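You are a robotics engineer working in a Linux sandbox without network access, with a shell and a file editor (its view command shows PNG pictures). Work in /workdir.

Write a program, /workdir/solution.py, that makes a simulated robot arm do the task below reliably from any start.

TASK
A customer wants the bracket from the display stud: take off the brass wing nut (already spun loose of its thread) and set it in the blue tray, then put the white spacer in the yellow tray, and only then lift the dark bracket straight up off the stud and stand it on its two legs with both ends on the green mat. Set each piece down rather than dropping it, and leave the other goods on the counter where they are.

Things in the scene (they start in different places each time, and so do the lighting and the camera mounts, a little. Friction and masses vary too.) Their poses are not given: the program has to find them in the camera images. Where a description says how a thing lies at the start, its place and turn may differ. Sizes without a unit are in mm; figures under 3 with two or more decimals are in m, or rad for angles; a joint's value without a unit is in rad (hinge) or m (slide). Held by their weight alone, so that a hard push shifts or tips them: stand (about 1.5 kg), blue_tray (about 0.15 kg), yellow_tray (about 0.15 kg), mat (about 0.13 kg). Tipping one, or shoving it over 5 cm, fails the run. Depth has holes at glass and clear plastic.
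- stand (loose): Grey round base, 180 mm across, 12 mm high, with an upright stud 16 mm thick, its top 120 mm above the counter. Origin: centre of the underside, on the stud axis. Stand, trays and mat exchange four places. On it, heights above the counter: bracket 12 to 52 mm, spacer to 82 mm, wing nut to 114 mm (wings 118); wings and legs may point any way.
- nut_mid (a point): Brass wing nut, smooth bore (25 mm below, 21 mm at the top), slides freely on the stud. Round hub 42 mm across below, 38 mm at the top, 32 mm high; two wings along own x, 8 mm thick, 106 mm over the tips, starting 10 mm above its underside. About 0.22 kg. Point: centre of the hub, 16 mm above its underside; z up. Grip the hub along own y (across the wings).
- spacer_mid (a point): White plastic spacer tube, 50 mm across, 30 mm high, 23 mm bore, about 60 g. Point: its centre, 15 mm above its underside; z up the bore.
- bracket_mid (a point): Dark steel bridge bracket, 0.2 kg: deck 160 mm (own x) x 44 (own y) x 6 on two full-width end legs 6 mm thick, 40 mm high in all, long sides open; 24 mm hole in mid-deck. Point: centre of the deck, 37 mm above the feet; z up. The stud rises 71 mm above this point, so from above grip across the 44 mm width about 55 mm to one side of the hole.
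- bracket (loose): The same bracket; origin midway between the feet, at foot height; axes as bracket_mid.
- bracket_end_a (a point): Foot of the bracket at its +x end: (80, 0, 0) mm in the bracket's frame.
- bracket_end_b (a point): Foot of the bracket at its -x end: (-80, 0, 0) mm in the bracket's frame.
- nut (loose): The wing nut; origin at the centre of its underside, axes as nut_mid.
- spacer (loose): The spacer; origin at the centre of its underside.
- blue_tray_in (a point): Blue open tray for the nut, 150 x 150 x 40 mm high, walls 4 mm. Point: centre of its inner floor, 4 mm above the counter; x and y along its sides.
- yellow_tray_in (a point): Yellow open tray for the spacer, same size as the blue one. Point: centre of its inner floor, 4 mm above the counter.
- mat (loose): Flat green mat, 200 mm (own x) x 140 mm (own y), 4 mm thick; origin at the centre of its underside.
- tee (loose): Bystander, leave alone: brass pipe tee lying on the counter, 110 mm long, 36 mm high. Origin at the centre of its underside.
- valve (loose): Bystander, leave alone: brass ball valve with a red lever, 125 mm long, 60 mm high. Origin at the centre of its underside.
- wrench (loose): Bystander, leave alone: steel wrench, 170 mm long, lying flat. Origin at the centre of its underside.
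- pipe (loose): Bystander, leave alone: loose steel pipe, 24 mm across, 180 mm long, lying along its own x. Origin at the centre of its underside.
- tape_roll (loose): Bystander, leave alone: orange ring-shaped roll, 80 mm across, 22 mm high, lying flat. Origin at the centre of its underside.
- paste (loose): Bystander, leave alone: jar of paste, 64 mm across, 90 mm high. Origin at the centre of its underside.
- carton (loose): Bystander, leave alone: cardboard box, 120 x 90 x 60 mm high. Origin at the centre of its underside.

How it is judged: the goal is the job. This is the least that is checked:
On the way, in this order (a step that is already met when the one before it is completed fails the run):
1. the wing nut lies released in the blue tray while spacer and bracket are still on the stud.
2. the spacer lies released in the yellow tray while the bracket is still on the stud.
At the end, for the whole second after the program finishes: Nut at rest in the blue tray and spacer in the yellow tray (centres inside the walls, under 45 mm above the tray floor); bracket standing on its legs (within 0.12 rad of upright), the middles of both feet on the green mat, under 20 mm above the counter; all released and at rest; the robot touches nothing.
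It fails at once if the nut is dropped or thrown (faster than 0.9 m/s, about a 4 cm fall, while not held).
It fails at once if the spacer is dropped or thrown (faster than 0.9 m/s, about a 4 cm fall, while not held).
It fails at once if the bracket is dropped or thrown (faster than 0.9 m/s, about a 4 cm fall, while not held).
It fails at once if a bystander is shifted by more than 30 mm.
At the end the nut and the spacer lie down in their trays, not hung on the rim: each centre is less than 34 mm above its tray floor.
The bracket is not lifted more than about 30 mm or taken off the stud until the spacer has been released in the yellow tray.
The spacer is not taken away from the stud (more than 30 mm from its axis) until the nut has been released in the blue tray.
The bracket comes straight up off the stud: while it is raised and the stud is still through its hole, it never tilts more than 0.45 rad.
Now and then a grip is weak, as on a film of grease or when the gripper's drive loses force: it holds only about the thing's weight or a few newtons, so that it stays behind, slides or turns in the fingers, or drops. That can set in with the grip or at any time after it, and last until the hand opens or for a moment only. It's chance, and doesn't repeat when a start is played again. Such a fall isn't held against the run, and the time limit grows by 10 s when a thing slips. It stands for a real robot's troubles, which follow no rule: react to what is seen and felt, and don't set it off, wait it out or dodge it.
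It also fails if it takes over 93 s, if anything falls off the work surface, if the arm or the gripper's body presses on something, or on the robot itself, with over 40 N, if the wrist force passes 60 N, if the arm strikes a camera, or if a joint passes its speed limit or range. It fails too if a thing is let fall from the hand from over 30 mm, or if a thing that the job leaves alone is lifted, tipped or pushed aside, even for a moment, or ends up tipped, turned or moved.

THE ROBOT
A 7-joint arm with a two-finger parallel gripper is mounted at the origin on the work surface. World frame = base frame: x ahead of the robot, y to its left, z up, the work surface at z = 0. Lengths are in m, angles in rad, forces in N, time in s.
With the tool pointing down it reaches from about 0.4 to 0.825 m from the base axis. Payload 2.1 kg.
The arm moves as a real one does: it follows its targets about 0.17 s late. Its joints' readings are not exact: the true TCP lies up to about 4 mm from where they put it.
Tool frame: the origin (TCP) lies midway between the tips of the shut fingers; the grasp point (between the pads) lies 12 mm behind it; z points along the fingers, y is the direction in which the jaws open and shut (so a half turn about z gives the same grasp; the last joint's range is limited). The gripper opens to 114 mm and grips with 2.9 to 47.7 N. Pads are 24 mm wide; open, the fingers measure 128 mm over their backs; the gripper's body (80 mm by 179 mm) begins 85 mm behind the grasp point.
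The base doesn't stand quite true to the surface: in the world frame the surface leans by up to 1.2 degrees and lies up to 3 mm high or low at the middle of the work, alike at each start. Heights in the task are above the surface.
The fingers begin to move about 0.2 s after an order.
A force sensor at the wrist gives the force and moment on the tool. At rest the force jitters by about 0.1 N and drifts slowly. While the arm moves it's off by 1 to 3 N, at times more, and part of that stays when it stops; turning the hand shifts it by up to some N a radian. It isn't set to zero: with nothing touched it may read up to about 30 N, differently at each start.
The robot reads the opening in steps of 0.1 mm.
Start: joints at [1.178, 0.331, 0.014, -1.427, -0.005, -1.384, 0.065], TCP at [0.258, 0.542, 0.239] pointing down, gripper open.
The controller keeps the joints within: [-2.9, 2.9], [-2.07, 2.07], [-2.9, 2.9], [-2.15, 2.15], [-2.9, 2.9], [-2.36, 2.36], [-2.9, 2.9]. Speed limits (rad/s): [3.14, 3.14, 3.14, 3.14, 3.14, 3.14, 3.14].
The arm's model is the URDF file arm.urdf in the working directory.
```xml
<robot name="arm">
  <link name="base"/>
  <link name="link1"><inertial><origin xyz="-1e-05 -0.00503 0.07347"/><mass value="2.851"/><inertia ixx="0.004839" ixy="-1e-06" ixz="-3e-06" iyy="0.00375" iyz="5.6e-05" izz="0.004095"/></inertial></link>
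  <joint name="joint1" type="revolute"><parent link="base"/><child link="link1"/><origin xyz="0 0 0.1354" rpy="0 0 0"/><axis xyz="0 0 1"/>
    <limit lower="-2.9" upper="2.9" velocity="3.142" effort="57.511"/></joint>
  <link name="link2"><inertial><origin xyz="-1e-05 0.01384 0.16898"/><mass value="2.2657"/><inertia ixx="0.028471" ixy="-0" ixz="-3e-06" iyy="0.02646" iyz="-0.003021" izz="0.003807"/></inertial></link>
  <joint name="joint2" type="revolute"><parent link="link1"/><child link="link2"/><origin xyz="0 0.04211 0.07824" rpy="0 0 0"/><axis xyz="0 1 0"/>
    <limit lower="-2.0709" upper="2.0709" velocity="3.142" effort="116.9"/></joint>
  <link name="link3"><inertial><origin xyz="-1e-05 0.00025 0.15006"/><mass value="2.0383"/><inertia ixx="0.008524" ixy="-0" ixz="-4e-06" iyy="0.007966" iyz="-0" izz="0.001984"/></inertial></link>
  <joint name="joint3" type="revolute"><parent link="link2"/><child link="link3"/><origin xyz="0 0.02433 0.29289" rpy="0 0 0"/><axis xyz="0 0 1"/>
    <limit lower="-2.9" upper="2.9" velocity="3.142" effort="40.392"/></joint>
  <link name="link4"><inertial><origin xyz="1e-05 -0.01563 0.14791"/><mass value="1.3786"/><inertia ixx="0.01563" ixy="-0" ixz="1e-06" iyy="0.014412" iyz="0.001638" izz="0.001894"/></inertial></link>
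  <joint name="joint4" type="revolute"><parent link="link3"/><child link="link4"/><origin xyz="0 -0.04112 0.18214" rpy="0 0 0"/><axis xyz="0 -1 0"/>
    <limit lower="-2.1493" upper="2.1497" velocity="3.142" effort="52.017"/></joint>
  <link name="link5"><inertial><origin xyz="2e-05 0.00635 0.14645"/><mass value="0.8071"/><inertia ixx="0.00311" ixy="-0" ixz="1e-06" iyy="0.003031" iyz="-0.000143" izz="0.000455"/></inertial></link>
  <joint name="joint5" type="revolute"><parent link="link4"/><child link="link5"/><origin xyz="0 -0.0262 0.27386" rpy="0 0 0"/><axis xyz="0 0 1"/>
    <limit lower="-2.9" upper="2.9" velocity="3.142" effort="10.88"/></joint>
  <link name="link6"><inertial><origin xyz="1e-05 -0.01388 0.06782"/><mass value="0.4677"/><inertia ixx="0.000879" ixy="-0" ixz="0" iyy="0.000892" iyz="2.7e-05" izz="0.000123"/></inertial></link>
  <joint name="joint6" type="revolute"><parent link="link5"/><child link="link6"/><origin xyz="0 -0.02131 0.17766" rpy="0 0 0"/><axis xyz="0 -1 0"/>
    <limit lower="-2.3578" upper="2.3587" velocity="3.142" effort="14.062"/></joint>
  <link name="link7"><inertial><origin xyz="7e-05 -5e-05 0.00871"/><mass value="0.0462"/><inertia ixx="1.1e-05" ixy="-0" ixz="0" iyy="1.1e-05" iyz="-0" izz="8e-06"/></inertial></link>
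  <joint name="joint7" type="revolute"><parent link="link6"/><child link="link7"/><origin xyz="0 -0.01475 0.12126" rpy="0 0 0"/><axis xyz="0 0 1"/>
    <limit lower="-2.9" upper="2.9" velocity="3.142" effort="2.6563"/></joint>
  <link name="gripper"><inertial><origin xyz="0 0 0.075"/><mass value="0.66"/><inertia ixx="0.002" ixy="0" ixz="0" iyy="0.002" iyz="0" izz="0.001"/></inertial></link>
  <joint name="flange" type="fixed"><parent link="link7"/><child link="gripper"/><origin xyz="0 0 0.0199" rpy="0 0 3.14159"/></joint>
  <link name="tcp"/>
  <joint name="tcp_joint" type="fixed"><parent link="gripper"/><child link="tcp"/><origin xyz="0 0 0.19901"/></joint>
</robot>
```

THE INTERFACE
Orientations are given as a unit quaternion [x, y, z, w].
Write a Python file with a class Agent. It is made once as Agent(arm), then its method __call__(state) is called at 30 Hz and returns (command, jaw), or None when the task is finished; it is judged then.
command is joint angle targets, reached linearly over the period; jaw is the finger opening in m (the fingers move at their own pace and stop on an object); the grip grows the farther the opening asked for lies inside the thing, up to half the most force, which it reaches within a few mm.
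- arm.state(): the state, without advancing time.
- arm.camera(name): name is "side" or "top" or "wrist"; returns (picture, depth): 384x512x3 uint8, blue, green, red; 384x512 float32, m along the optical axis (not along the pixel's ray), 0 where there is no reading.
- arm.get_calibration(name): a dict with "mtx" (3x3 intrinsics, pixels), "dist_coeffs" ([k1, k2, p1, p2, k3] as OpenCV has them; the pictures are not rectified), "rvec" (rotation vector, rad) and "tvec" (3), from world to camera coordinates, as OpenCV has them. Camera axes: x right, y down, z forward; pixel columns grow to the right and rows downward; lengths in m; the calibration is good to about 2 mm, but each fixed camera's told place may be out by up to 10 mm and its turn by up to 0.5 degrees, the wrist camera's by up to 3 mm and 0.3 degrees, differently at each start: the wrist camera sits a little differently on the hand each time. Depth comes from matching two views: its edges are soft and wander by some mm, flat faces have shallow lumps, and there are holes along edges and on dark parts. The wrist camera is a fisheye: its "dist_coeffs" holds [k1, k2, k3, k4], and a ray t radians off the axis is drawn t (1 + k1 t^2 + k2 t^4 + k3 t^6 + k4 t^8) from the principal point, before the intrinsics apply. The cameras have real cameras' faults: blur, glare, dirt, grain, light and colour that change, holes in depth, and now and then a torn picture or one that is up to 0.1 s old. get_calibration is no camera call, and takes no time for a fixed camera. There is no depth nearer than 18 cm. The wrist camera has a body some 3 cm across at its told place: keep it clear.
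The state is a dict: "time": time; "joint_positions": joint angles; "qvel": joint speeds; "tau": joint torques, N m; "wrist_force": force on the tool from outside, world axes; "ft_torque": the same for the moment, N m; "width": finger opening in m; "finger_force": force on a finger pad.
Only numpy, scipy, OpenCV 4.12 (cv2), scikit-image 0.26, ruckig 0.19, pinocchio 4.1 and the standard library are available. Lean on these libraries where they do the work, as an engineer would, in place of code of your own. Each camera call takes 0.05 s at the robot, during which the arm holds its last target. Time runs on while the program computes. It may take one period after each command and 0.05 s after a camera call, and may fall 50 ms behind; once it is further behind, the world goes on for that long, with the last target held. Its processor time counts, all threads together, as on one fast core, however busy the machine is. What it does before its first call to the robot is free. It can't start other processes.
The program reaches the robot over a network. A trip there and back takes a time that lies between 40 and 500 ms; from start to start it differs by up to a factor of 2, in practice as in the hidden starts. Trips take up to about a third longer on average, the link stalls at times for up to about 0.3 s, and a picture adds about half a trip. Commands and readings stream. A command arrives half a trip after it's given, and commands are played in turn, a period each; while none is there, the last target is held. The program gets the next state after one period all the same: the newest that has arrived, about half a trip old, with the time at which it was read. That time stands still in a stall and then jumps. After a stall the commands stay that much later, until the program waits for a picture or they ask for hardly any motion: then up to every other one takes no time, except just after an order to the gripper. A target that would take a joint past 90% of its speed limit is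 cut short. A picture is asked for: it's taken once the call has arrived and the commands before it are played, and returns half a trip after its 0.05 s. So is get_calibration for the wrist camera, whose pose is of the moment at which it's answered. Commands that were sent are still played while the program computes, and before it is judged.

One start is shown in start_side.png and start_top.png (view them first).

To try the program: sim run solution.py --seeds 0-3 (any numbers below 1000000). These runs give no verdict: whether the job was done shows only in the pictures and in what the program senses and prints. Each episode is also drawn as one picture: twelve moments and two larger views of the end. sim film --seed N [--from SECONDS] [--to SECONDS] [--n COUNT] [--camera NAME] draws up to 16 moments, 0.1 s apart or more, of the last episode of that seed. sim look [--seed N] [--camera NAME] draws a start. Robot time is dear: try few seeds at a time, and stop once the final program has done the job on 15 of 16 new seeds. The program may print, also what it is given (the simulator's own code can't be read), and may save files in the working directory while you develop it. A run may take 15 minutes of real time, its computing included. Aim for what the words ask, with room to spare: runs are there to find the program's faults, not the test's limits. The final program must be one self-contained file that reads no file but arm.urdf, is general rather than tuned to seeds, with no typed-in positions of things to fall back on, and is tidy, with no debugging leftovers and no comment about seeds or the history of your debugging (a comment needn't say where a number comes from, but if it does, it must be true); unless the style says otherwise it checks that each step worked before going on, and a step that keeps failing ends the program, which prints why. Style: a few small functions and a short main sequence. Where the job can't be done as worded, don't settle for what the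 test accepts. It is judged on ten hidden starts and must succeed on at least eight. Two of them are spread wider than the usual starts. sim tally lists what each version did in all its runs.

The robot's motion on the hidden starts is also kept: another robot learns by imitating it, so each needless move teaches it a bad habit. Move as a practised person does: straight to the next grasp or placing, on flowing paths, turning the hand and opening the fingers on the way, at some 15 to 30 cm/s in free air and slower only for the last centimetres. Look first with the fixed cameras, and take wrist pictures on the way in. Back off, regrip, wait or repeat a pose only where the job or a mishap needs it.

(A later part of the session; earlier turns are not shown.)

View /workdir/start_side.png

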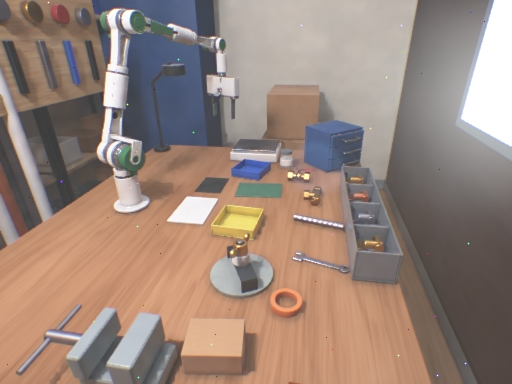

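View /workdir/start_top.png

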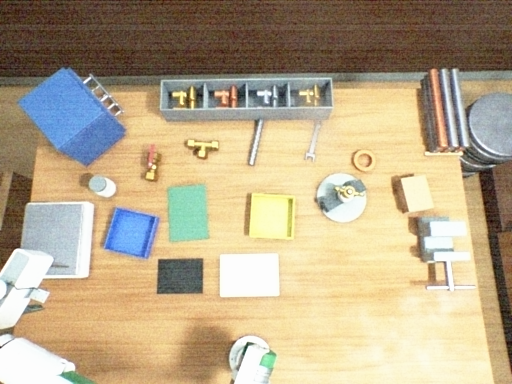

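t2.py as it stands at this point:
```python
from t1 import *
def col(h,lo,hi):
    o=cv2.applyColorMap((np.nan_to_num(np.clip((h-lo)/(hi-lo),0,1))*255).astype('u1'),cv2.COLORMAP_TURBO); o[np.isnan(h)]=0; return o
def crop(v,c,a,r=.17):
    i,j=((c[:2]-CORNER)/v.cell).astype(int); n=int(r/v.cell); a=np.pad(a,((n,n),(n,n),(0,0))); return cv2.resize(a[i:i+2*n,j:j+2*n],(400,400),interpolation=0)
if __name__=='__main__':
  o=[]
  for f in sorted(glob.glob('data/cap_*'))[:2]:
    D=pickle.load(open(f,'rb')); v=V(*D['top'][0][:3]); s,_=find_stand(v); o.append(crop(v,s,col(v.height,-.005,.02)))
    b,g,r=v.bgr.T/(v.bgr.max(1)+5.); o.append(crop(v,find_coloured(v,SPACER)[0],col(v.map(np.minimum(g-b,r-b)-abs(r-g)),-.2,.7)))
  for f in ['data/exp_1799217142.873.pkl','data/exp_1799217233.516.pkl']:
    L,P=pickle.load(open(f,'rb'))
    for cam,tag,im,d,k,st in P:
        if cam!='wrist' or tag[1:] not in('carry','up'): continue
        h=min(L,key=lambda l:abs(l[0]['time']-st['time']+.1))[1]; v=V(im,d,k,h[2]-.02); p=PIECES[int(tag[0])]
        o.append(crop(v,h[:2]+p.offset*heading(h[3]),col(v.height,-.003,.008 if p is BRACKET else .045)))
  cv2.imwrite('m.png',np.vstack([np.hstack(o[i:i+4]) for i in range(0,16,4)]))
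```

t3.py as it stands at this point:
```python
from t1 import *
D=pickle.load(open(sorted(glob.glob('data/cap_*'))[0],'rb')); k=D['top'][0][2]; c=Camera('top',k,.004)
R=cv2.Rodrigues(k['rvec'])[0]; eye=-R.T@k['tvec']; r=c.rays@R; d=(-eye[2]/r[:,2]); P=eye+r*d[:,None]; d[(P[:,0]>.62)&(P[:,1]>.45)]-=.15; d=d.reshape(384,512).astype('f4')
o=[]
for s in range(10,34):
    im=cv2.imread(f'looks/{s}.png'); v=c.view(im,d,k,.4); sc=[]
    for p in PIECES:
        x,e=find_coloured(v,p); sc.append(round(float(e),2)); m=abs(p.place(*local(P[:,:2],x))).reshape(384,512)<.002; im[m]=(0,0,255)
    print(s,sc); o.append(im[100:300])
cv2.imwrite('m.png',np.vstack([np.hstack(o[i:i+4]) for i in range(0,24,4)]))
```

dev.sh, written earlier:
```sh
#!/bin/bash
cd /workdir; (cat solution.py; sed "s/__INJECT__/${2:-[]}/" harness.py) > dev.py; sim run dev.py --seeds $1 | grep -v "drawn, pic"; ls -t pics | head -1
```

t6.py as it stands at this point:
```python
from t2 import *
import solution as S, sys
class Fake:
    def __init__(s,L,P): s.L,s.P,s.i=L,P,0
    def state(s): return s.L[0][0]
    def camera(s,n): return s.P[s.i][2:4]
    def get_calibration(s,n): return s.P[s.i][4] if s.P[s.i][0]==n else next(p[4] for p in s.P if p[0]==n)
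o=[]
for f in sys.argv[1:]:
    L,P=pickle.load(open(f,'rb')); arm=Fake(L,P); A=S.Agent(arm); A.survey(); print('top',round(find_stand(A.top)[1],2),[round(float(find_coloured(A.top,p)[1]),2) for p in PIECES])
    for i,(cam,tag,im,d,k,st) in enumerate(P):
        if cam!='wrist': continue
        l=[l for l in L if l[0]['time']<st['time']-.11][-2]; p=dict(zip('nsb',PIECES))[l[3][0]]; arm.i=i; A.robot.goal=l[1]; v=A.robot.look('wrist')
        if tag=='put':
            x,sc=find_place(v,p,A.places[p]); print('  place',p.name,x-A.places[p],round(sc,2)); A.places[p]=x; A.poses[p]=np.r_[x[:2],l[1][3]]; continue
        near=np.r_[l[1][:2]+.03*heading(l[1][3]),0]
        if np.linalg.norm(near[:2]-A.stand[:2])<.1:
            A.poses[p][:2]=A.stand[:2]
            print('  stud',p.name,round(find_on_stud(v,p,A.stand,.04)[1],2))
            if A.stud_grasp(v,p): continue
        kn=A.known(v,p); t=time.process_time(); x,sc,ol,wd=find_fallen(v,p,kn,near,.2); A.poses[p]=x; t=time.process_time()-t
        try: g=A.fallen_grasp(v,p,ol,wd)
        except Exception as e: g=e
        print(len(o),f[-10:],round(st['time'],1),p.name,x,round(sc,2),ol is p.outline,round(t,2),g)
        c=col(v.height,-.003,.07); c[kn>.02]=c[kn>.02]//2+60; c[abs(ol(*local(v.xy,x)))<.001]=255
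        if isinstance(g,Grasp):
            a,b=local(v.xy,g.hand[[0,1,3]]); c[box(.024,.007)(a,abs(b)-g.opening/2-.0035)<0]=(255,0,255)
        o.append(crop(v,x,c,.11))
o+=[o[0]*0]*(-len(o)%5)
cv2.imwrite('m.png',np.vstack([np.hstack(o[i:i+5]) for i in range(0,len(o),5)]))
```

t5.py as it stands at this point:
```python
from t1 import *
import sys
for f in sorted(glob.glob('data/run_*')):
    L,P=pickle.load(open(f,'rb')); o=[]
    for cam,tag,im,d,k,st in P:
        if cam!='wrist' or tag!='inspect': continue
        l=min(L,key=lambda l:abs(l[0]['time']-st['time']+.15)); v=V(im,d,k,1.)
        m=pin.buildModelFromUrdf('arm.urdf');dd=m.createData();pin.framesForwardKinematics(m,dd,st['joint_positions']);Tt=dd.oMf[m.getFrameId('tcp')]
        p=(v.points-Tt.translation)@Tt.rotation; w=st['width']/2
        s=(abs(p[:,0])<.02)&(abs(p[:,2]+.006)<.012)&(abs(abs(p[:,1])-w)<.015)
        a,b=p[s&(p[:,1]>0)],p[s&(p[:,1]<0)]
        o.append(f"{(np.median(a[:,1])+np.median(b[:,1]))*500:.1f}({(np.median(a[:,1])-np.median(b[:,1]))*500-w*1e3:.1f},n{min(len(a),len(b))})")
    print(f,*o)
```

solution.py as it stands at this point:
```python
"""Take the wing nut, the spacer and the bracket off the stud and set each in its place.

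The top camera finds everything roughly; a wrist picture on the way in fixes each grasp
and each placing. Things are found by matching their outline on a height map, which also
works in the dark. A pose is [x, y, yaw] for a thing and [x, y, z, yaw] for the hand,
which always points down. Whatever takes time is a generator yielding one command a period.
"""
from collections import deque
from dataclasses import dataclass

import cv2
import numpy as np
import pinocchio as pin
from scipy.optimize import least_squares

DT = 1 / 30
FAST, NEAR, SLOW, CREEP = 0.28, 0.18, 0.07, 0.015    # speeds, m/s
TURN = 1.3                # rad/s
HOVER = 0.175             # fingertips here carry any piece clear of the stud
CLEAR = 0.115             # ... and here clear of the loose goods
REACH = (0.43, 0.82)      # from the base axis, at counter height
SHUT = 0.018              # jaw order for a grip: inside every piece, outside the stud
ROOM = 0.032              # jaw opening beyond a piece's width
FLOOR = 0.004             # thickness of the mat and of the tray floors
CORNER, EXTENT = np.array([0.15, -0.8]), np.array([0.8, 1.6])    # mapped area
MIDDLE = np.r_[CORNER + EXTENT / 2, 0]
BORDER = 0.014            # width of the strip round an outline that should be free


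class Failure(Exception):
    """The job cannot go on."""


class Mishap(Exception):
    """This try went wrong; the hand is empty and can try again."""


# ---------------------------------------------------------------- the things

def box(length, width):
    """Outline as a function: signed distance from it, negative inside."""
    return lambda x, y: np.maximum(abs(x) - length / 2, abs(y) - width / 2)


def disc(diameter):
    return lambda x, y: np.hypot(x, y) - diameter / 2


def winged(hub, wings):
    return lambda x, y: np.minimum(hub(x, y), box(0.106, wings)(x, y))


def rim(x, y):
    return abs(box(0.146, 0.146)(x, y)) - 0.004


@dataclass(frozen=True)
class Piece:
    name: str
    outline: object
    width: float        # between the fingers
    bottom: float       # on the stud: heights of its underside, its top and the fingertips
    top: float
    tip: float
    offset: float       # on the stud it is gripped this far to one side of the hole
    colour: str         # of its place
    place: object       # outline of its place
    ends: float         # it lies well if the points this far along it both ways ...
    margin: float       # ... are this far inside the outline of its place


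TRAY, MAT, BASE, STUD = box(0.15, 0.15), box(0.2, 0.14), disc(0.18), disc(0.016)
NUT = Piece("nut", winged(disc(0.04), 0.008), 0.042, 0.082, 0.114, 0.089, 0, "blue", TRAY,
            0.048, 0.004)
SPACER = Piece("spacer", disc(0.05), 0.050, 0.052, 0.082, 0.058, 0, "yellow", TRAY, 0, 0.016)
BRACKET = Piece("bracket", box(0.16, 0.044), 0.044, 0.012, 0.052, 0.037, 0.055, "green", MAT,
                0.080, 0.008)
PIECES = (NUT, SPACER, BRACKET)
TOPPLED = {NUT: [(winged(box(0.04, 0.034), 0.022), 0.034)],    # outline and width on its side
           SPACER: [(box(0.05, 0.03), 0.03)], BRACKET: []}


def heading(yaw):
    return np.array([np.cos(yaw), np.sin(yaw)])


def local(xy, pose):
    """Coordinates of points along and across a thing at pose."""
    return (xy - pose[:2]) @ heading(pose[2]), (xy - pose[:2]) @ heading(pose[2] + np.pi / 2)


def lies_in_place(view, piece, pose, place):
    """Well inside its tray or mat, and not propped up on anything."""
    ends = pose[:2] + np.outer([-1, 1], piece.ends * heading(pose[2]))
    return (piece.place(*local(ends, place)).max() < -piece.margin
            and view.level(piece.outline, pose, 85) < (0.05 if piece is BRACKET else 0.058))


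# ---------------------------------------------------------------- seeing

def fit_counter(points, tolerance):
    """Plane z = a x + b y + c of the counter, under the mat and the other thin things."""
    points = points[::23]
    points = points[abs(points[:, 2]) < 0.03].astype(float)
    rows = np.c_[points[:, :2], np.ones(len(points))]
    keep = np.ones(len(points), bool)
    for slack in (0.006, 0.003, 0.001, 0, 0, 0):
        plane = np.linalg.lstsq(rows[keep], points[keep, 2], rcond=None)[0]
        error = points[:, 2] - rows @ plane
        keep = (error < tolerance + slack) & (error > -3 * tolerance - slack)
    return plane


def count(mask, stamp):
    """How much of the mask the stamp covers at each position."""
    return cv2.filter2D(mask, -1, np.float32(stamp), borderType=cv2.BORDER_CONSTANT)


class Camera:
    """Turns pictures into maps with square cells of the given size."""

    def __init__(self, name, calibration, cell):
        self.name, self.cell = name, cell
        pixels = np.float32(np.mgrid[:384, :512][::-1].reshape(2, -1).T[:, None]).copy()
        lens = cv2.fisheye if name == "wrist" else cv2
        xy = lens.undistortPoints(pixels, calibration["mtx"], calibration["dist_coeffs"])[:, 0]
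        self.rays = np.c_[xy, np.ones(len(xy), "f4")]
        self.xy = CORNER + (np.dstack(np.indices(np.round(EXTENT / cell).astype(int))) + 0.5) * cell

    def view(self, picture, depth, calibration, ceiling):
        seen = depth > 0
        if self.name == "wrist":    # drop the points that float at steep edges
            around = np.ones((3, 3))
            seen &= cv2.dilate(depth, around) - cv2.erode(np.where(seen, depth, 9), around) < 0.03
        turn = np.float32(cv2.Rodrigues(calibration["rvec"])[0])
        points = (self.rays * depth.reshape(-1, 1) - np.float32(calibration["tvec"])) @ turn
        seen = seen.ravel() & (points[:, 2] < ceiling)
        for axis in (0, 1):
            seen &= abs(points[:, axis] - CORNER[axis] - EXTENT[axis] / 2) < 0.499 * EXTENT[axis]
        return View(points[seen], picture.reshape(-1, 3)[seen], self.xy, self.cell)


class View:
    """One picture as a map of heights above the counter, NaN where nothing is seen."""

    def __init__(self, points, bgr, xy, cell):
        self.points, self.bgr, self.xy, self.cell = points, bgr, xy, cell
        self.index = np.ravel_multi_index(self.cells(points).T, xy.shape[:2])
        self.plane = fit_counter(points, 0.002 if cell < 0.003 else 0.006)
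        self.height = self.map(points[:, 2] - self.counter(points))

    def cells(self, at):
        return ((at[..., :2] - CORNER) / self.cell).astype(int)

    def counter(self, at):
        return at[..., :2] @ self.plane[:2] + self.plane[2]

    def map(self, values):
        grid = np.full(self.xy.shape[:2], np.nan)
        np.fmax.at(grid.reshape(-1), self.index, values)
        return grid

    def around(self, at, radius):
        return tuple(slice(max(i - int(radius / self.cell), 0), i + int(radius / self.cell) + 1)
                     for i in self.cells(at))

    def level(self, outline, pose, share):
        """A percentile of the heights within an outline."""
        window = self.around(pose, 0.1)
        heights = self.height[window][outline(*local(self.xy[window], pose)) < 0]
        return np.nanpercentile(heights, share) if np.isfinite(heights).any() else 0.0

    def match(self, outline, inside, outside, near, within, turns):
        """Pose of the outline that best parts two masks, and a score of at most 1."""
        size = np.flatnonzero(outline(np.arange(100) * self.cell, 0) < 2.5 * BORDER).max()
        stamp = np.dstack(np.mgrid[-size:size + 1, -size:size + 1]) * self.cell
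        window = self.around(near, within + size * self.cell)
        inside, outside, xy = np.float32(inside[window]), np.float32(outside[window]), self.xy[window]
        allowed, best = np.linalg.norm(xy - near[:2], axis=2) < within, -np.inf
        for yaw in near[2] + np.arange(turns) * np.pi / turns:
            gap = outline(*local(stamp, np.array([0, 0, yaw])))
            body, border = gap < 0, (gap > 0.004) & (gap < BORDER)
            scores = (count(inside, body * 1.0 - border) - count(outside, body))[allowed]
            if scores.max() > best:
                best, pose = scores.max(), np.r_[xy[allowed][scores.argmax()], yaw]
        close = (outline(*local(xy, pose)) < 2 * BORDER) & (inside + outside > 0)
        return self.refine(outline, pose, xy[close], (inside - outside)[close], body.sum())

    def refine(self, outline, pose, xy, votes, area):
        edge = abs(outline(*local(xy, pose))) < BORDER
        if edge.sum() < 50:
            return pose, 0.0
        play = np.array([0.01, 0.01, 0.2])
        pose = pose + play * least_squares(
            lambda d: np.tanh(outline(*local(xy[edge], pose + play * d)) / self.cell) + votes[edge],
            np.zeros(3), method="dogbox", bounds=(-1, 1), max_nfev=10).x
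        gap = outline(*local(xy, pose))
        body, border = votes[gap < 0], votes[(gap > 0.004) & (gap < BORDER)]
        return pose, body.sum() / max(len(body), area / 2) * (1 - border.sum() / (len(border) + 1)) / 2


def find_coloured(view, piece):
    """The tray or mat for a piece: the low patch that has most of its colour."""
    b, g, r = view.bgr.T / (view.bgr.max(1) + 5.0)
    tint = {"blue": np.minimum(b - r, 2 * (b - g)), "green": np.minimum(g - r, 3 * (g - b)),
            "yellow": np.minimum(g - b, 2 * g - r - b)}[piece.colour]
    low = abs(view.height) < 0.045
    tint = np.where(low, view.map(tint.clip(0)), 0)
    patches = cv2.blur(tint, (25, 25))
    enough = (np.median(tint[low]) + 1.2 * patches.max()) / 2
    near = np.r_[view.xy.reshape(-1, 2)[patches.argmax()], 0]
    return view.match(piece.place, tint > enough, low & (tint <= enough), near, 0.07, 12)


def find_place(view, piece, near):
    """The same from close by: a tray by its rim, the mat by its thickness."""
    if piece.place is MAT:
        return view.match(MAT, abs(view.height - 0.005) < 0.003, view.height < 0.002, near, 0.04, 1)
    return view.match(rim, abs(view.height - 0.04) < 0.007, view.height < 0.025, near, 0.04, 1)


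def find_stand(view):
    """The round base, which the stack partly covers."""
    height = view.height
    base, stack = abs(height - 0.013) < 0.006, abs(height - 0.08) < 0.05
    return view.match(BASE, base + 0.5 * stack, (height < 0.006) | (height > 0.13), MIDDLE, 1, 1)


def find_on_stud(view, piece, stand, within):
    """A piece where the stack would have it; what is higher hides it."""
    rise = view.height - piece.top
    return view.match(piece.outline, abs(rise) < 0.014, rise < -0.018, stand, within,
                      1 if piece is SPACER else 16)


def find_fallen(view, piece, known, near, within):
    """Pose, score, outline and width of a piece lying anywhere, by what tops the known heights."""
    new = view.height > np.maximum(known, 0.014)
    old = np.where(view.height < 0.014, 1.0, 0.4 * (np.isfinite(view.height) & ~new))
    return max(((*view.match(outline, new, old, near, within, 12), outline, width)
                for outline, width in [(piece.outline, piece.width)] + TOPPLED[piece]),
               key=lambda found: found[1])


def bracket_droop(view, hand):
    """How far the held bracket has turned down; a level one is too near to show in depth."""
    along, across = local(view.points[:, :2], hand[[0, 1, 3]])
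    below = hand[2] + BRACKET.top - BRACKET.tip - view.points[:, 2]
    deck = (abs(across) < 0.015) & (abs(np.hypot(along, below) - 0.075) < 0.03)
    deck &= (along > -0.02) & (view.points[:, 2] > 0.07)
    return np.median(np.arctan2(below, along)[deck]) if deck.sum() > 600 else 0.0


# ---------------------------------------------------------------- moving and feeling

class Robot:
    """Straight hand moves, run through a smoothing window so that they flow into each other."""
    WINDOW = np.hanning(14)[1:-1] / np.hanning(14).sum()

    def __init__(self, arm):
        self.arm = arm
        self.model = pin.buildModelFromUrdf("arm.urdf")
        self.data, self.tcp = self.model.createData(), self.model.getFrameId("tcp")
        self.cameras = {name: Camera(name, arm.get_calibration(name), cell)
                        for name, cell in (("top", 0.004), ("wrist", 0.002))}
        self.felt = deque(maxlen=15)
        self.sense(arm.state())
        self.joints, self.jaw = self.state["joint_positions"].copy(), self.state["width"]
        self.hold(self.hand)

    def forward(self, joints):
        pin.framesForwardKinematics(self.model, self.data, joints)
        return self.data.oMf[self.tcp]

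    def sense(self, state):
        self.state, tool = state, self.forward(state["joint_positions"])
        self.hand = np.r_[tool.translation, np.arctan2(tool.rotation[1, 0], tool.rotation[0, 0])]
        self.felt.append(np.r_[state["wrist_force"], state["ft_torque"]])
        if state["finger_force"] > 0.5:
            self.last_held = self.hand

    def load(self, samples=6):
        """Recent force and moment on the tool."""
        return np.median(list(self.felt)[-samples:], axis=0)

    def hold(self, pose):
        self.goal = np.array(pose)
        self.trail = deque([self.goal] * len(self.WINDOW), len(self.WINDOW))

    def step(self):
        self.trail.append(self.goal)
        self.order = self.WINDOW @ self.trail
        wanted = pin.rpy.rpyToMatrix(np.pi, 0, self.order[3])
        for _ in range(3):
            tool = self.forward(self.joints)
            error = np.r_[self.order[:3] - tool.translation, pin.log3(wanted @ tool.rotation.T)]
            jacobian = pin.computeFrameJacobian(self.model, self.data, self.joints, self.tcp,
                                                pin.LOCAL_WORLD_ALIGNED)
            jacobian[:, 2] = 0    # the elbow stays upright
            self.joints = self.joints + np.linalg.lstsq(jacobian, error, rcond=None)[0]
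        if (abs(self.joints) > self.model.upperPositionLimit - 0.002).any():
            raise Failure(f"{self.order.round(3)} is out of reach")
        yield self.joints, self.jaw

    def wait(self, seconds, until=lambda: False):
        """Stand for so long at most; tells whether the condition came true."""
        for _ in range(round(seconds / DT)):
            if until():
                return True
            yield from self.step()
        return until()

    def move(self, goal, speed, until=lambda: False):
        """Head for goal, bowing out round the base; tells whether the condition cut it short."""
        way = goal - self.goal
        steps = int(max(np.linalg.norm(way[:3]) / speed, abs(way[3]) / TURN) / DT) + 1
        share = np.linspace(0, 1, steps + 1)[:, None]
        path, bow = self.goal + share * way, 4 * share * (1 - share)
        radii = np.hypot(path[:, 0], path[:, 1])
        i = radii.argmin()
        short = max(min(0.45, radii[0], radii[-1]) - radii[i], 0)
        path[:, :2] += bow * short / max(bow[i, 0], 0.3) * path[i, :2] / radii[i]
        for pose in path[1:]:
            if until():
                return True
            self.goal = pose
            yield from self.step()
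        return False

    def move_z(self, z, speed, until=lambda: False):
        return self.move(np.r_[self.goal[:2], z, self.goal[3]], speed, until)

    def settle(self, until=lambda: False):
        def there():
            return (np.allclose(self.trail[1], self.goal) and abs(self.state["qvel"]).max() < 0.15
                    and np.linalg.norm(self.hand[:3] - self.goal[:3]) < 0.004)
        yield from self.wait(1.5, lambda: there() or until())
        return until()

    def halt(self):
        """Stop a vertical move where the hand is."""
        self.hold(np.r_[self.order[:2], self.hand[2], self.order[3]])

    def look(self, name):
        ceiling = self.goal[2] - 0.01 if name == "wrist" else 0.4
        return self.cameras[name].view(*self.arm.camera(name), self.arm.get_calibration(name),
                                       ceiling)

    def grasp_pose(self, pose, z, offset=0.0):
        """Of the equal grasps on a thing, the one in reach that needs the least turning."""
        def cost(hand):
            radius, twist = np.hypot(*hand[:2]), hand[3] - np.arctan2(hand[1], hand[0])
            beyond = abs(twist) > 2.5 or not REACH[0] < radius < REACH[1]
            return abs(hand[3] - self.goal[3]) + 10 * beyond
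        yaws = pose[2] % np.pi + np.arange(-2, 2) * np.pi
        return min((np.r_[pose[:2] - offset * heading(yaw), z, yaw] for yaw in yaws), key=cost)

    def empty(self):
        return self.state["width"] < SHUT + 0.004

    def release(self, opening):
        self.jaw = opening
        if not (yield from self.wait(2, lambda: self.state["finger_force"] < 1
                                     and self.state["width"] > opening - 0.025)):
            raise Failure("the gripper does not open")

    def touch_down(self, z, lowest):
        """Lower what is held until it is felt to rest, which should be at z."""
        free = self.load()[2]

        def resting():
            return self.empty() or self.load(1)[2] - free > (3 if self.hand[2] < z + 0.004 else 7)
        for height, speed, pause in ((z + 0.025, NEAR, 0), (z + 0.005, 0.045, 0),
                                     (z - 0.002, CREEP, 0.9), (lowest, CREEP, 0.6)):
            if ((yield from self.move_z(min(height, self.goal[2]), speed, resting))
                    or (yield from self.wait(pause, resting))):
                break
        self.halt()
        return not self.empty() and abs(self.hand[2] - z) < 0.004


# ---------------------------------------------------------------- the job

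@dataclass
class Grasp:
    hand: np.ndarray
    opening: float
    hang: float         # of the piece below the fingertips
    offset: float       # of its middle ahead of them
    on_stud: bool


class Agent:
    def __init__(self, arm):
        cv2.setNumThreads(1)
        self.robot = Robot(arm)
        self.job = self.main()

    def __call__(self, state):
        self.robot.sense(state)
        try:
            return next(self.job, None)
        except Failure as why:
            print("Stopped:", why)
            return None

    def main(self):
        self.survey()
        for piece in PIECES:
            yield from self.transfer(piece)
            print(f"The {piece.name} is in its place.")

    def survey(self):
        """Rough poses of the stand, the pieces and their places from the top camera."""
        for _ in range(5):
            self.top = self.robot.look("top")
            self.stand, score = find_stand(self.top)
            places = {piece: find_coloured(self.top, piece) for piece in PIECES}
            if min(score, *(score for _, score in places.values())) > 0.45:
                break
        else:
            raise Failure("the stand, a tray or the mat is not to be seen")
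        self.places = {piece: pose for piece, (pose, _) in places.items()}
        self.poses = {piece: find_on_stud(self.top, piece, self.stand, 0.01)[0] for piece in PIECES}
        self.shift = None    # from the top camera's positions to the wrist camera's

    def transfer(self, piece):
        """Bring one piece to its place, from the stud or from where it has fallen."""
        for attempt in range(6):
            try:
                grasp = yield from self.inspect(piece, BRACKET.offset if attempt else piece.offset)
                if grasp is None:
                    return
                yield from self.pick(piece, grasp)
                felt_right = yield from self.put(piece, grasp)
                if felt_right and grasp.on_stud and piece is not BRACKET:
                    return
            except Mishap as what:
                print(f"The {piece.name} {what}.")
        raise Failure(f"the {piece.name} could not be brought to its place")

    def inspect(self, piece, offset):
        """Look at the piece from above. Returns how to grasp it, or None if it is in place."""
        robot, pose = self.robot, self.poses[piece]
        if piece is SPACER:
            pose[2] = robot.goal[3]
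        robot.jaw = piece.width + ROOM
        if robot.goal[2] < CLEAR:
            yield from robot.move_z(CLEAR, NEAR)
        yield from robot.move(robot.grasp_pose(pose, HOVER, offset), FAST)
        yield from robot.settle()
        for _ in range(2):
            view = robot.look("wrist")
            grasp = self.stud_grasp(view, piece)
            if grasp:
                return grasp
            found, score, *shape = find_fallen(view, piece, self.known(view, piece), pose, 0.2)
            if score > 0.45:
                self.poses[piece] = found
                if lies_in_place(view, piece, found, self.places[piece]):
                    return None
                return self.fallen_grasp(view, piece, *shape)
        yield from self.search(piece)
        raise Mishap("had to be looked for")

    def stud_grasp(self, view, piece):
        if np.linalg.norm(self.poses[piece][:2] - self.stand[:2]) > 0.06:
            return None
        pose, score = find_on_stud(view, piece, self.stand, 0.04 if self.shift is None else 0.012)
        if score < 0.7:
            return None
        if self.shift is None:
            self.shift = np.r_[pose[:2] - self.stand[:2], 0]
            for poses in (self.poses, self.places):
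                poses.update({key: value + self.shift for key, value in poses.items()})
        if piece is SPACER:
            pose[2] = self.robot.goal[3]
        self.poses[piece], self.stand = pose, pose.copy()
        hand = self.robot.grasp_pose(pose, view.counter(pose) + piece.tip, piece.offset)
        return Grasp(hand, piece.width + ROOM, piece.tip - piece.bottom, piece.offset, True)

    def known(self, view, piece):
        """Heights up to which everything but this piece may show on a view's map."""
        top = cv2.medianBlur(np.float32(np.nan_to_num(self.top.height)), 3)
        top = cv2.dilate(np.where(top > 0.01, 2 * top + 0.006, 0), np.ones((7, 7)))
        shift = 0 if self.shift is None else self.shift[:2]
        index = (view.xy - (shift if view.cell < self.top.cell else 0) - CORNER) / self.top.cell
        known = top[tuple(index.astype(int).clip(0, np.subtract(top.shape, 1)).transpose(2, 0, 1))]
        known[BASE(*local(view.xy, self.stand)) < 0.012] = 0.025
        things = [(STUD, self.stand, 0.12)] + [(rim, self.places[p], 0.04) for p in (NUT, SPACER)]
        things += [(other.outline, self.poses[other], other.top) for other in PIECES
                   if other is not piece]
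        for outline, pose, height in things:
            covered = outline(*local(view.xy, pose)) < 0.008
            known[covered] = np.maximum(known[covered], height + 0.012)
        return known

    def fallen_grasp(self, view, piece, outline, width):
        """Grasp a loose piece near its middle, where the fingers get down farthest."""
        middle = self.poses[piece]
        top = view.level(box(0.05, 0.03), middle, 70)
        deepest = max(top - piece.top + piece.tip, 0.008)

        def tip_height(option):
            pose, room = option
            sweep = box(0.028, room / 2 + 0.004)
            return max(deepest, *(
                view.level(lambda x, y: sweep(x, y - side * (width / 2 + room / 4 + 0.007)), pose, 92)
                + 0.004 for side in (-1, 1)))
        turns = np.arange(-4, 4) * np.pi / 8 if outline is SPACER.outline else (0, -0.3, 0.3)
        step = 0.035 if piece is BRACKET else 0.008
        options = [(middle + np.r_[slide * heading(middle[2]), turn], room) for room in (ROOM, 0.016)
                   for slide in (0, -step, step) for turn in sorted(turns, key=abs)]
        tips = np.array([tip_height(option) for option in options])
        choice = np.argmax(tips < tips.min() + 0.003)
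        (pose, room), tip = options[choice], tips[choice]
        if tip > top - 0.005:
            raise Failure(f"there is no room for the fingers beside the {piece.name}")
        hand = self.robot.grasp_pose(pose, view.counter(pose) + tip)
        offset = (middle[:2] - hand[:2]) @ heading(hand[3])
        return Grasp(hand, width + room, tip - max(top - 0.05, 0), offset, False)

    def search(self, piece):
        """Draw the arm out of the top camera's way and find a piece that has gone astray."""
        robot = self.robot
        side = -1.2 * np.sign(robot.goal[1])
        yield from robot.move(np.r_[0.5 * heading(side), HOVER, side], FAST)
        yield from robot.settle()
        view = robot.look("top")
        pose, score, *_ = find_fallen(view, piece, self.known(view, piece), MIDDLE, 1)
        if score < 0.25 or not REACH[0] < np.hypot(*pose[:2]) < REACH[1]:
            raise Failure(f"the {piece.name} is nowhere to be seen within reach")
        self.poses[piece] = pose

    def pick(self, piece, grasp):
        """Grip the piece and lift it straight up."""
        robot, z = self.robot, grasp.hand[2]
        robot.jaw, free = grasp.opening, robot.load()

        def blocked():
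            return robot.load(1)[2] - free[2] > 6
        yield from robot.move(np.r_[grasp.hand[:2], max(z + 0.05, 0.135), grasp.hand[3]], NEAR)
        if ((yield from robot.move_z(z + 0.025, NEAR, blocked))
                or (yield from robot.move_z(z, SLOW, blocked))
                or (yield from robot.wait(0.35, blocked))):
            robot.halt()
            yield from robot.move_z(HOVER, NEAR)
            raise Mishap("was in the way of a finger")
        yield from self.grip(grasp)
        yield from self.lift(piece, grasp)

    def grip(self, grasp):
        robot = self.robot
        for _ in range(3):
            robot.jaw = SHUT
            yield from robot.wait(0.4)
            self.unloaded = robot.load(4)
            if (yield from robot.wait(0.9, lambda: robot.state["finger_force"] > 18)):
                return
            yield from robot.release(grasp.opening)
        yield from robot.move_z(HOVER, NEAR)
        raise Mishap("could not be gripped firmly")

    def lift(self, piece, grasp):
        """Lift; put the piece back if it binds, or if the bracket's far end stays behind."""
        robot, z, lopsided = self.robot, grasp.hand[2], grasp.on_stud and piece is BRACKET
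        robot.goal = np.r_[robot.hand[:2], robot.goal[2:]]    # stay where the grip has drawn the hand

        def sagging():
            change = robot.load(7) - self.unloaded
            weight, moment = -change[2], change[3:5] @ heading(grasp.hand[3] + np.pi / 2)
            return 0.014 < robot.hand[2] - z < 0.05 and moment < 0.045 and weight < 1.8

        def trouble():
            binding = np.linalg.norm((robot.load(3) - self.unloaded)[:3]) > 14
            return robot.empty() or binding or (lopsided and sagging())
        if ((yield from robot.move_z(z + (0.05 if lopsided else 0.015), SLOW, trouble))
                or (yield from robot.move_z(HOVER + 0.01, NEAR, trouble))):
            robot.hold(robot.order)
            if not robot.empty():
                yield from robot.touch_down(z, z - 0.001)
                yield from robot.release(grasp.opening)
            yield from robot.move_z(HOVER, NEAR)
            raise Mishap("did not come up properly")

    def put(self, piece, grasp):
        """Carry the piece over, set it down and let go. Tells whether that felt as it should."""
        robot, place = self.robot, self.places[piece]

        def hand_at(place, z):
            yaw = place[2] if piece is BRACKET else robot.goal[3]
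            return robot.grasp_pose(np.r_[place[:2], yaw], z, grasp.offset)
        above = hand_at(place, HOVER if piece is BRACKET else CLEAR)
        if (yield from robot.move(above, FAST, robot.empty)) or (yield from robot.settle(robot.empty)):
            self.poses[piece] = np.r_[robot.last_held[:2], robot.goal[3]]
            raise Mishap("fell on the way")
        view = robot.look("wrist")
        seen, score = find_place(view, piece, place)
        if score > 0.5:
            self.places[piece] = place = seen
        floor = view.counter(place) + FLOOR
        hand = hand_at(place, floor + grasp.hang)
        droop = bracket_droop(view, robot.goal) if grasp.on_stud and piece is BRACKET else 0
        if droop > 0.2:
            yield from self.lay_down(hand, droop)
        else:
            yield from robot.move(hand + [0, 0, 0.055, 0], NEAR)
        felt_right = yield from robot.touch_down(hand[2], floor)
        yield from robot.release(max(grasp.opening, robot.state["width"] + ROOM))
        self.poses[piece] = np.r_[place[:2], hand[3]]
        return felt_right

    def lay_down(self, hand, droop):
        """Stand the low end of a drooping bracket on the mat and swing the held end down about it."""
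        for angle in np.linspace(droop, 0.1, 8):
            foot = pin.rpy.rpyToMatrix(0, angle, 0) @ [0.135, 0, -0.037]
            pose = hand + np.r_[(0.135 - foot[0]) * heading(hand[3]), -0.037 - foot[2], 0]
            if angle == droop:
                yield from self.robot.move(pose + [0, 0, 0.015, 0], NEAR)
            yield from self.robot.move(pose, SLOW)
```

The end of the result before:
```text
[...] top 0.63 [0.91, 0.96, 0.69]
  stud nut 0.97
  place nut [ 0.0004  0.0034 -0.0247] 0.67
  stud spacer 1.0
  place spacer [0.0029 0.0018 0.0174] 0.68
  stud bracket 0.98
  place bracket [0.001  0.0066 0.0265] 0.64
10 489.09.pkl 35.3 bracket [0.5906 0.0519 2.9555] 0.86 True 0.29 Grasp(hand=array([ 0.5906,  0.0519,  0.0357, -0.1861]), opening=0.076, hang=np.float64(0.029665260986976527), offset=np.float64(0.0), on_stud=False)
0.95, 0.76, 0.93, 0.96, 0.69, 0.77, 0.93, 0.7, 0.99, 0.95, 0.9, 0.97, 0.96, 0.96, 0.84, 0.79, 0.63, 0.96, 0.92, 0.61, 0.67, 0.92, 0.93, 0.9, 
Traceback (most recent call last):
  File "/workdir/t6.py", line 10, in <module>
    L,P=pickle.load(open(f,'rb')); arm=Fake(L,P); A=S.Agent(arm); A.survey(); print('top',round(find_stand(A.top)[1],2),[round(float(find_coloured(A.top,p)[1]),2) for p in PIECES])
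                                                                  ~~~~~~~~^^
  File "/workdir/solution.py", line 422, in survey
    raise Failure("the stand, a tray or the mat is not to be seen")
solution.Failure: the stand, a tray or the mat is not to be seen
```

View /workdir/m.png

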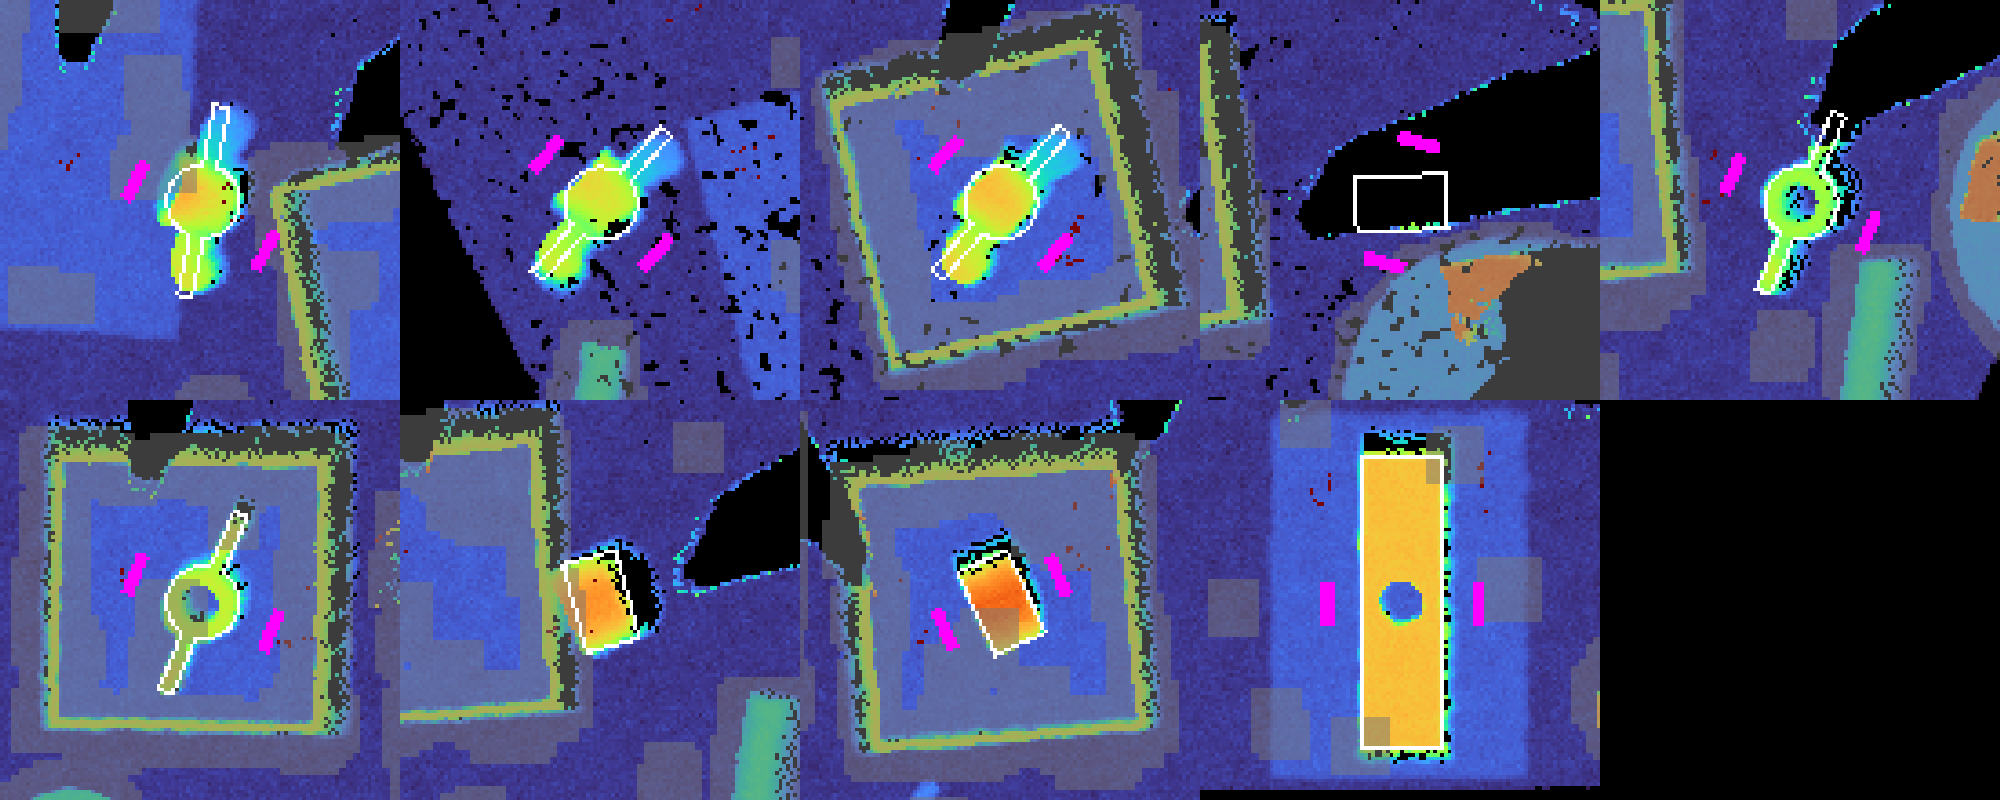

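```bash
cd /workdir; cat > ed.py <<'E'
s=open('solution.py').read()
def rep(a,b):
    global s
    assert s.count(a)==1,(a,s.count(a)); s=s.replace(a,b)
def between(a,b,new):
    global s
    i=s.index(a); j=s.index(b,i); s=s[:i]+new+s[j:]
def save(): open('solution.py','w').write(s)
E
python3 - <<'E'
from ed import *
between("TOPPLED = ","\n\ndef heading",'''# How a fallen piece may look from above, and the grips (turn, width) that each way allows.
FALLEN = {NUT: {NUT.outline: [(0, 0.042), (-0.3, 0.042), (0.3, 0.042)]},
          SPACER: {SPACER.outline: [(turn * np.pi / 8, 0.05) for turn in (0, -1, 1, -2, 2, -3, 3, 4)],
                   box(0.05, 0.03): [(0, 0.03), (np.pi / 2, 0.05)]},
          BRACKET: {BRACKET.outline: [(0, 0.044)]}}
''')
rep('''def winged(hub, wings):
    return lambda x, y: np.minimum(hub(x, y), box(0.106, wings)(x, y))
''','''def winged_hub(x, y):
    return np.minimum(disc(0.04)(x, y), box(0.106, 0.008)(x, y))
''')
rep('''winged(disc(0.04), 0.008), 0.042, 0.082, 0.114, 0.089, 0, "blue", TRAY,
            0.048''','''winged_hub, 0.042, 0.082, 0.114, 0.089, 0, "blue", TRAY, 0.048''')
rep("Pose, score, outline and width of a piece","Pose, score and possible grips of a piece")
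rep('''12), outline, width)
                for outline, width in [(piece.outline, piece.width)] + TOPPLED[piece]),
               key=lambda found: found[1])''','''12), grips)
                for outline, grips in FALLEN[piece].items()), key=lambda found: found[1])''')
rep("found, score, *shape =","found, score, grips =")
rep("piece, *shape)","piece, grips)")
rep("pose, score, *_ =","pose, score, _ =")
rep("piece, outline, width):","piece, grips):")
rep("            pose, room = option\n","            pose, width, room = option\n")
between("        turns = np.arange(-4","        tips = np.array",'''        step = 0.035 if piece is BRACKET else 0.008
        options = [(middle + np.r_[slide * heading(middle[2] + turn), turn], width, room)
                   for room in (ROOM, 0.016) for slide in (0, -step, step) for turn, width in grips]
''')
rep("(pose, room), tip","(pose, width, room), tip")
rep('''        known[BASE(*local(view.xy, self.stand)) < 0.012] = 0.025
        things = [(STUD, self.stand, 0.12)] + [(rim, self.places[p], 0.04) for p in (NUT, SPACER)]
''','''        trays = [self.places[NUT], self.places[SPACER]]
        for outline, pose in ((BASE, self.stand), (TRAY, trays[0]), (TRAY, trays[1])):
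            known[outline(*local(view.xy, pose)) < 0.02] = 0
        things = [(BASE, self.stand, 0.012), (STUD, self.stand, 0.12)]
        things += [(rim, tray, 0.04) for tray in trays]
''')
rep('''        seen, score = find_place(view, piece, place)
        if score > 0.5:
            self.places[piece] = place = seen
''','''        self.places[piece] = place = find_place(view, piece, place)
''')
rep('''                if lies_in_place(view, piece, found, self.places[piece]):''','''                if lies_in_place(view, piece, found, find_place(view, piece, self.places[piece])):''')
between("def find_place","def find_stand",'''def find_place(view, piece, near):
    """The same from close by, if it is in view: a tray by its rim, the mat by its thickness."""
    outline, height, band, below = ((MAT, 0.005, 0.003, 0.002) if piece.place is MAT
                                    else (rim, 0.04, 0.007, 0.025))
    pose, score = view.match(outline, abs(view.height - height) < band, view.height < below,
                             near, 0.04, 1)
    return pose if score > 0.45 else near


''')
save()
t=open('t6.py').read()
t=t.replace("x,sc,ol,wd=find_fallen(v,p,kn,near,.2);","x,sc,gr=find_fallen(v,p,kn,near,.2); ol=[a for a,b in FALLEN[p].items() if b is gr][0];").replace("grasp(v,p,ol,wd)","grasp(v,p,gr)").replace("x,sc=find_place(v,p,A.places[p])","x=find_place(v,p,A.places[p]); sc=0")
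open('t6.py','w').write(t)
E
cat > t7.py <<'E'
from t2 import *
o=[]
for f in sorted(glob.glob('data/run_*')):
    L,P=pickle.load(open(f,'rb')); v=V(*P[0][2:5]); s,sc=find_stand(v); print(f,s,round(sc,2),[round(float(find_coloured(v,p)[1]),2) for p in PIECES])
    if sc<.5: o.append(crop(v,s,col(v.height,-.005,.02)))
if o: cv2.imwrite('a.png',np.hstack(o))
E
python3 t7.py; python3 t6.py data/run_1799218683.43.pkl data/run_1799218767.73.pkl data/run_1799218901.17.pkl | cut -c1-150
```

```text
data/run_1799218477.81.pkl [0.4809 0.1631 0.2   ] 0.6 [0.96, 0.85, 0.82]
data/run_1799218489.09.pkl [ 0.4515  0.4483 -0.2   ] 0.63 [0.91, 0.96, 0.69]
data/run_1799218500.94.pkl [ 0.3676 -0.4528 -0.2   ] 0.61 [0.96, 0.44, 0.81]
data/run_1799218504.18.pkl [ 0.4593 -0.4189  0.2   ] 0.62 [0.88, 0.94, 0.74]
data/run_1799218597.21.pkl [0.6192 0.1726 0.2   ] 0.63 [0.99, 0.91, 0.76]
data/run_1799218601.34.pkl [ 0.5043 -0.2244  0.2   ] 0.68 [0.98, 0.79, 0.87]
data/run_1799218605.37.pkl [ 0.4048 -0.3338 -0.2   ] 0.59 [0.92, 0.87, 0.67]
data/run_1799218683.43.pkl [ 0.4077 -0.335  -0.2   ] 0.66 [0.94, 0.87, 0.66]
data/run_1799218767.73.pkl [ 0.5043 -0.2244  0.2   ] 0.68 [0.98, 0.79, 0.87]
data/run_1799218901.17.pkl [0.6192 0.1726 0.2   ] 0.63 [0.99, 0.91, 0.76]
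top 0.66 [0.94, 0.87, 0.66]
  stud nut 0.99
0 683.43.pkl 9.2 nut [ 0.5085 -0.0344  2.9516] 0.75 True 0.31 Grasp(hand=array([ 0.5156, -0.0382,  0.0173, -0.49  ]), opening=0.07400000000000001, han
top 0.68 [0.98, 0.79, 0.87]
  stud nut 0.99
1 767.73.pkl 9.1 nut [ 0.5719 -0.0155  2.4142] 0.72 True 0.28 Grasp(hand=array([ 0.5719, -0.0155,  0.0178, -0.7274]), opening=0.07400000000000001, han
  place nut [-0.0002 -0.0034 -0.007 ] 0
2 767.73.pkl 18.3 nut [0.4853 0.3281 2.4218] 0.7 True 0.24 Grasp(hand=array([ 0.4853,  0.3281,  0.0253, -0.7198]), opening=0.07400000000000001, hang=n
  stud spacer 0.98
3 767.73.pkl 26.2 spacer [ 0.4012 -0.2932  1.5898] 0.05 False 0.36 Grasp(hand=array([ 0.4014, -0.3012,  0.012 , -1.5518]), opening=0.062, hang=np.floa
top 0.63 [0.99, 0.91, 0.76]
  stud nut 0.99
4 901.17.pkl 7.7 nut [ 0.6074 -0.0077  2.7413] 0.77 True 0.18 Grasp(hand=array([ 0.6074, -0.0077,  0.0115, -0.4003]), opening=0.07400000000000001, han
  place nut [ 0.004   0.0068 -0.005 ] 0
5 901.17.pkl 16.9 nut [ 0.5601 -0.3471  2.7451] 0.75 True 0.19 Grasp(hand=array([ 0.5601, -0.3471,  0.0129, -0.3965]), opening=0.07400000000000001, ha
  stud spacer 1.0
6 901.17.pkl 24.8 spacer [ 0.5887 -0.0556  0.2259] 0.83 False 0.27 Grasp(hand=array([ 0.5887, -0.0556,  0.0285, -1.3449]), opening=0.082, hang=np.floa
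  place spacer [ 0.0024 -0.0037  0.0019] 0
7 901.17.pkl 32.6 spacer [ 0.5752 -0.1576  0.4361] 0.95 False 0.29 Grasp(hand=array([ 0.5752, -0.1576,  0.0315,  0.4361]), opening=0.062, hang=np.floa
  stud bracket 0.98
  stud bracket 0.97
  place bracket [ 0.0065 -0.0024  0.0101] 0
8 901.17.pkl 51.7 bracket [0.5315 0.3795 0.0022] 0.86 True 0.22 Grasp(hand=array([0.5315, 0.3795, 0.0362, 0.0022]), opening=0.076, hang=np.float64(0.0
```

```bash
cd /workdir; python3 - <<'E'
from ed import *
between("    patches = cv2.blur","    return view.match(piece.place",'''    patch, surroundings = cv2.blur(tint, (27, 27)), cv2.medianBlur(np.uint8(200 * tint.clip(0, 1)), 75) / 200
    best = np.unravel_index((patch - surroundings).argmax(), tint.shape)
    near, enough = np.r_[view.xy[best], 0], 0.6 * patch[best] + 0.4 * surroundings[best]
''')
rep("    patch, surroundings = cv2.blur(tint, (27, 27)), cv2.medianBlur(np.uint8(200 * tint.clip(0, 1)), 75) / 200","    patch = cv2.blur(tint, (27, 27))\n    surroundings = cv2.medianBlur(np.uint8(255 * tint.clip(0, 1)), 75) / 255")
rep("places.values())) > 0.45","places.values())) > 0.35")
save()
E
python3 t7.py;  python3 t3.py | tr '\n' ' '
./dev.sh 18-21 "[('n:lift',0.0,0.9,0.003),('s:put',0.9,0.3,0.005),('b:lift',0.0,19,-0.00005),('b:put',0.5,0.4,0.005)]"
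```

```text
data/run_1799218477.81.pkl [0.4809 0.1631 0.2   ] 0.6 [0.96, 0.85, 0.83]
data/run_1799218489.09.pkl [ 0.4515  0.4483 -0.2   ] 0.63 [0.91, 0.97, 0.69]
data/run_1799218500.94.pkl [ 0.3676 -0.4528 -0.2   ] 0.61 [0.96, 0.42, 0.81]
data/run_1799218504.18.pkl [ 0.4593 -0.4189  0.2   ] 0.62 [0.89, 0.94, 0.74]
data/run_1799218597.21.pkl [0.6192 0.1726 0.2   ] 0.63 [0.99, 0.9, 0.76]
data/run_1799218601.34.pkl [ 0.5043 -0.2244  0.2   ] 0.68 [0.98, 0.79, 0.87]
data/run_1799218605.37.pkl [ 0.4048 -0.3338 -0.2   ] 0.59 [0.92, 0.86, 0.67]
data/run_1799218683.43.pkl [ 0.4077 -0.335  -0.2   ] 0.66 [0.94, 0.87, 0.66]
data/run_1799218767.73.pkl [ 0.5043 -0.2244  0.2   ] 0.68 [0.98, 0.79, 0.87]
data/run_1799218901.17.pkl [0.6192 0.1726 0.2   ] 0.63 [0.99, 0.9, 0.76]
10 [0.98, 0.95, 0.65] 11 [0.95, 0.74, 0.78] 12 [0.92, 0.93, 0.72] 13 [0.71, 0.96, 0.75] 14 [0.97, 0.68, 0.81] 15 [0.87, 0.76, 0.8] 16 [0.93, 0.92, 0.65] 17 [0.9, 0.74, 0.91] 18 [0.98, 0.98, 0.76] 19 [0.92, 0.96, 0.7] 20 [0.99, 0.9, 0.9] 21 [0.98, 0.96, 0.84] 22 [0.97, 0.96, 0.76] 23 [0.87, 0.96, 0.81] 24 [0.97, 0.84, 0.68] 25 [0.94, 0.8, 0.51] 26 [0.94, 0.62, 0.99] 27 [0.93, 0.96, 0.67] 28 [0.97, 0.92, 0.66] 29 [0.99, 0.59, 0.73] 30 [0.88, 0.66, 0.87] 31 [0.98, 0.93, 0.71] 32 [0.94, 0.92, 0.81] 33 [0.99, 0.89, 0.79] seed 18: ran (34.69 s, 0.55 s of it while the program computed)
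  peaks (forces smoothed over 0.04 s; joint_speed as a share of its limit): {'wrist_N': 8.16, 'joint_speed': 0.34}
  printed:
    The nut fell on the way.
    The nut is in its place.
    The spacer is in its place.
    The bracket is in its place.
    data/run_1799219487.87.pkl
seed 19: ran (37.52 s, 0.73 s of it while the program computed)
  peaks (forces smoothed over 0.04 s; joint_speed as a share of its limit): {'wrist_N': 9.63, 'joint_speed': 0.34}
  printed:
    The nut fell on the way.
    The nut is in its place.
    The spacer is in its place.
    The bracket is in its place.
    data/run_1799219501.29.pkl
seed 20: ran (45.51 s, 0.82 s of it while the program computed)
  peaks (forces smoothed over 0.04 s; joint_speed as a share of its limit): {'wrist_N': 10.04, 'joint_speed': 0.38}
  printed:
    The nut fell on the way.
    The nut is in its place.
    The spacer fell on the way.
    The spacer is in its place.
    The bracket is in its place.
    data/run_1799219579.06.pkl
seed 21: ran (44.76 s, 0.82 s of it while the program computed)
  peaks (forces smoothed over 0.04 s; joint_speed as a share of its limit): {'wrist_N': 11.3, 'joint_speed': 0.27}
  printed:
    The nut fell on the way.
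    The nut is in its place.
    The spacer fell on the way.
    The spacer is in its place.
    The bracket is in its place.
    data/run_1799219556.98.pkl
4 run
film_20_21.png
```

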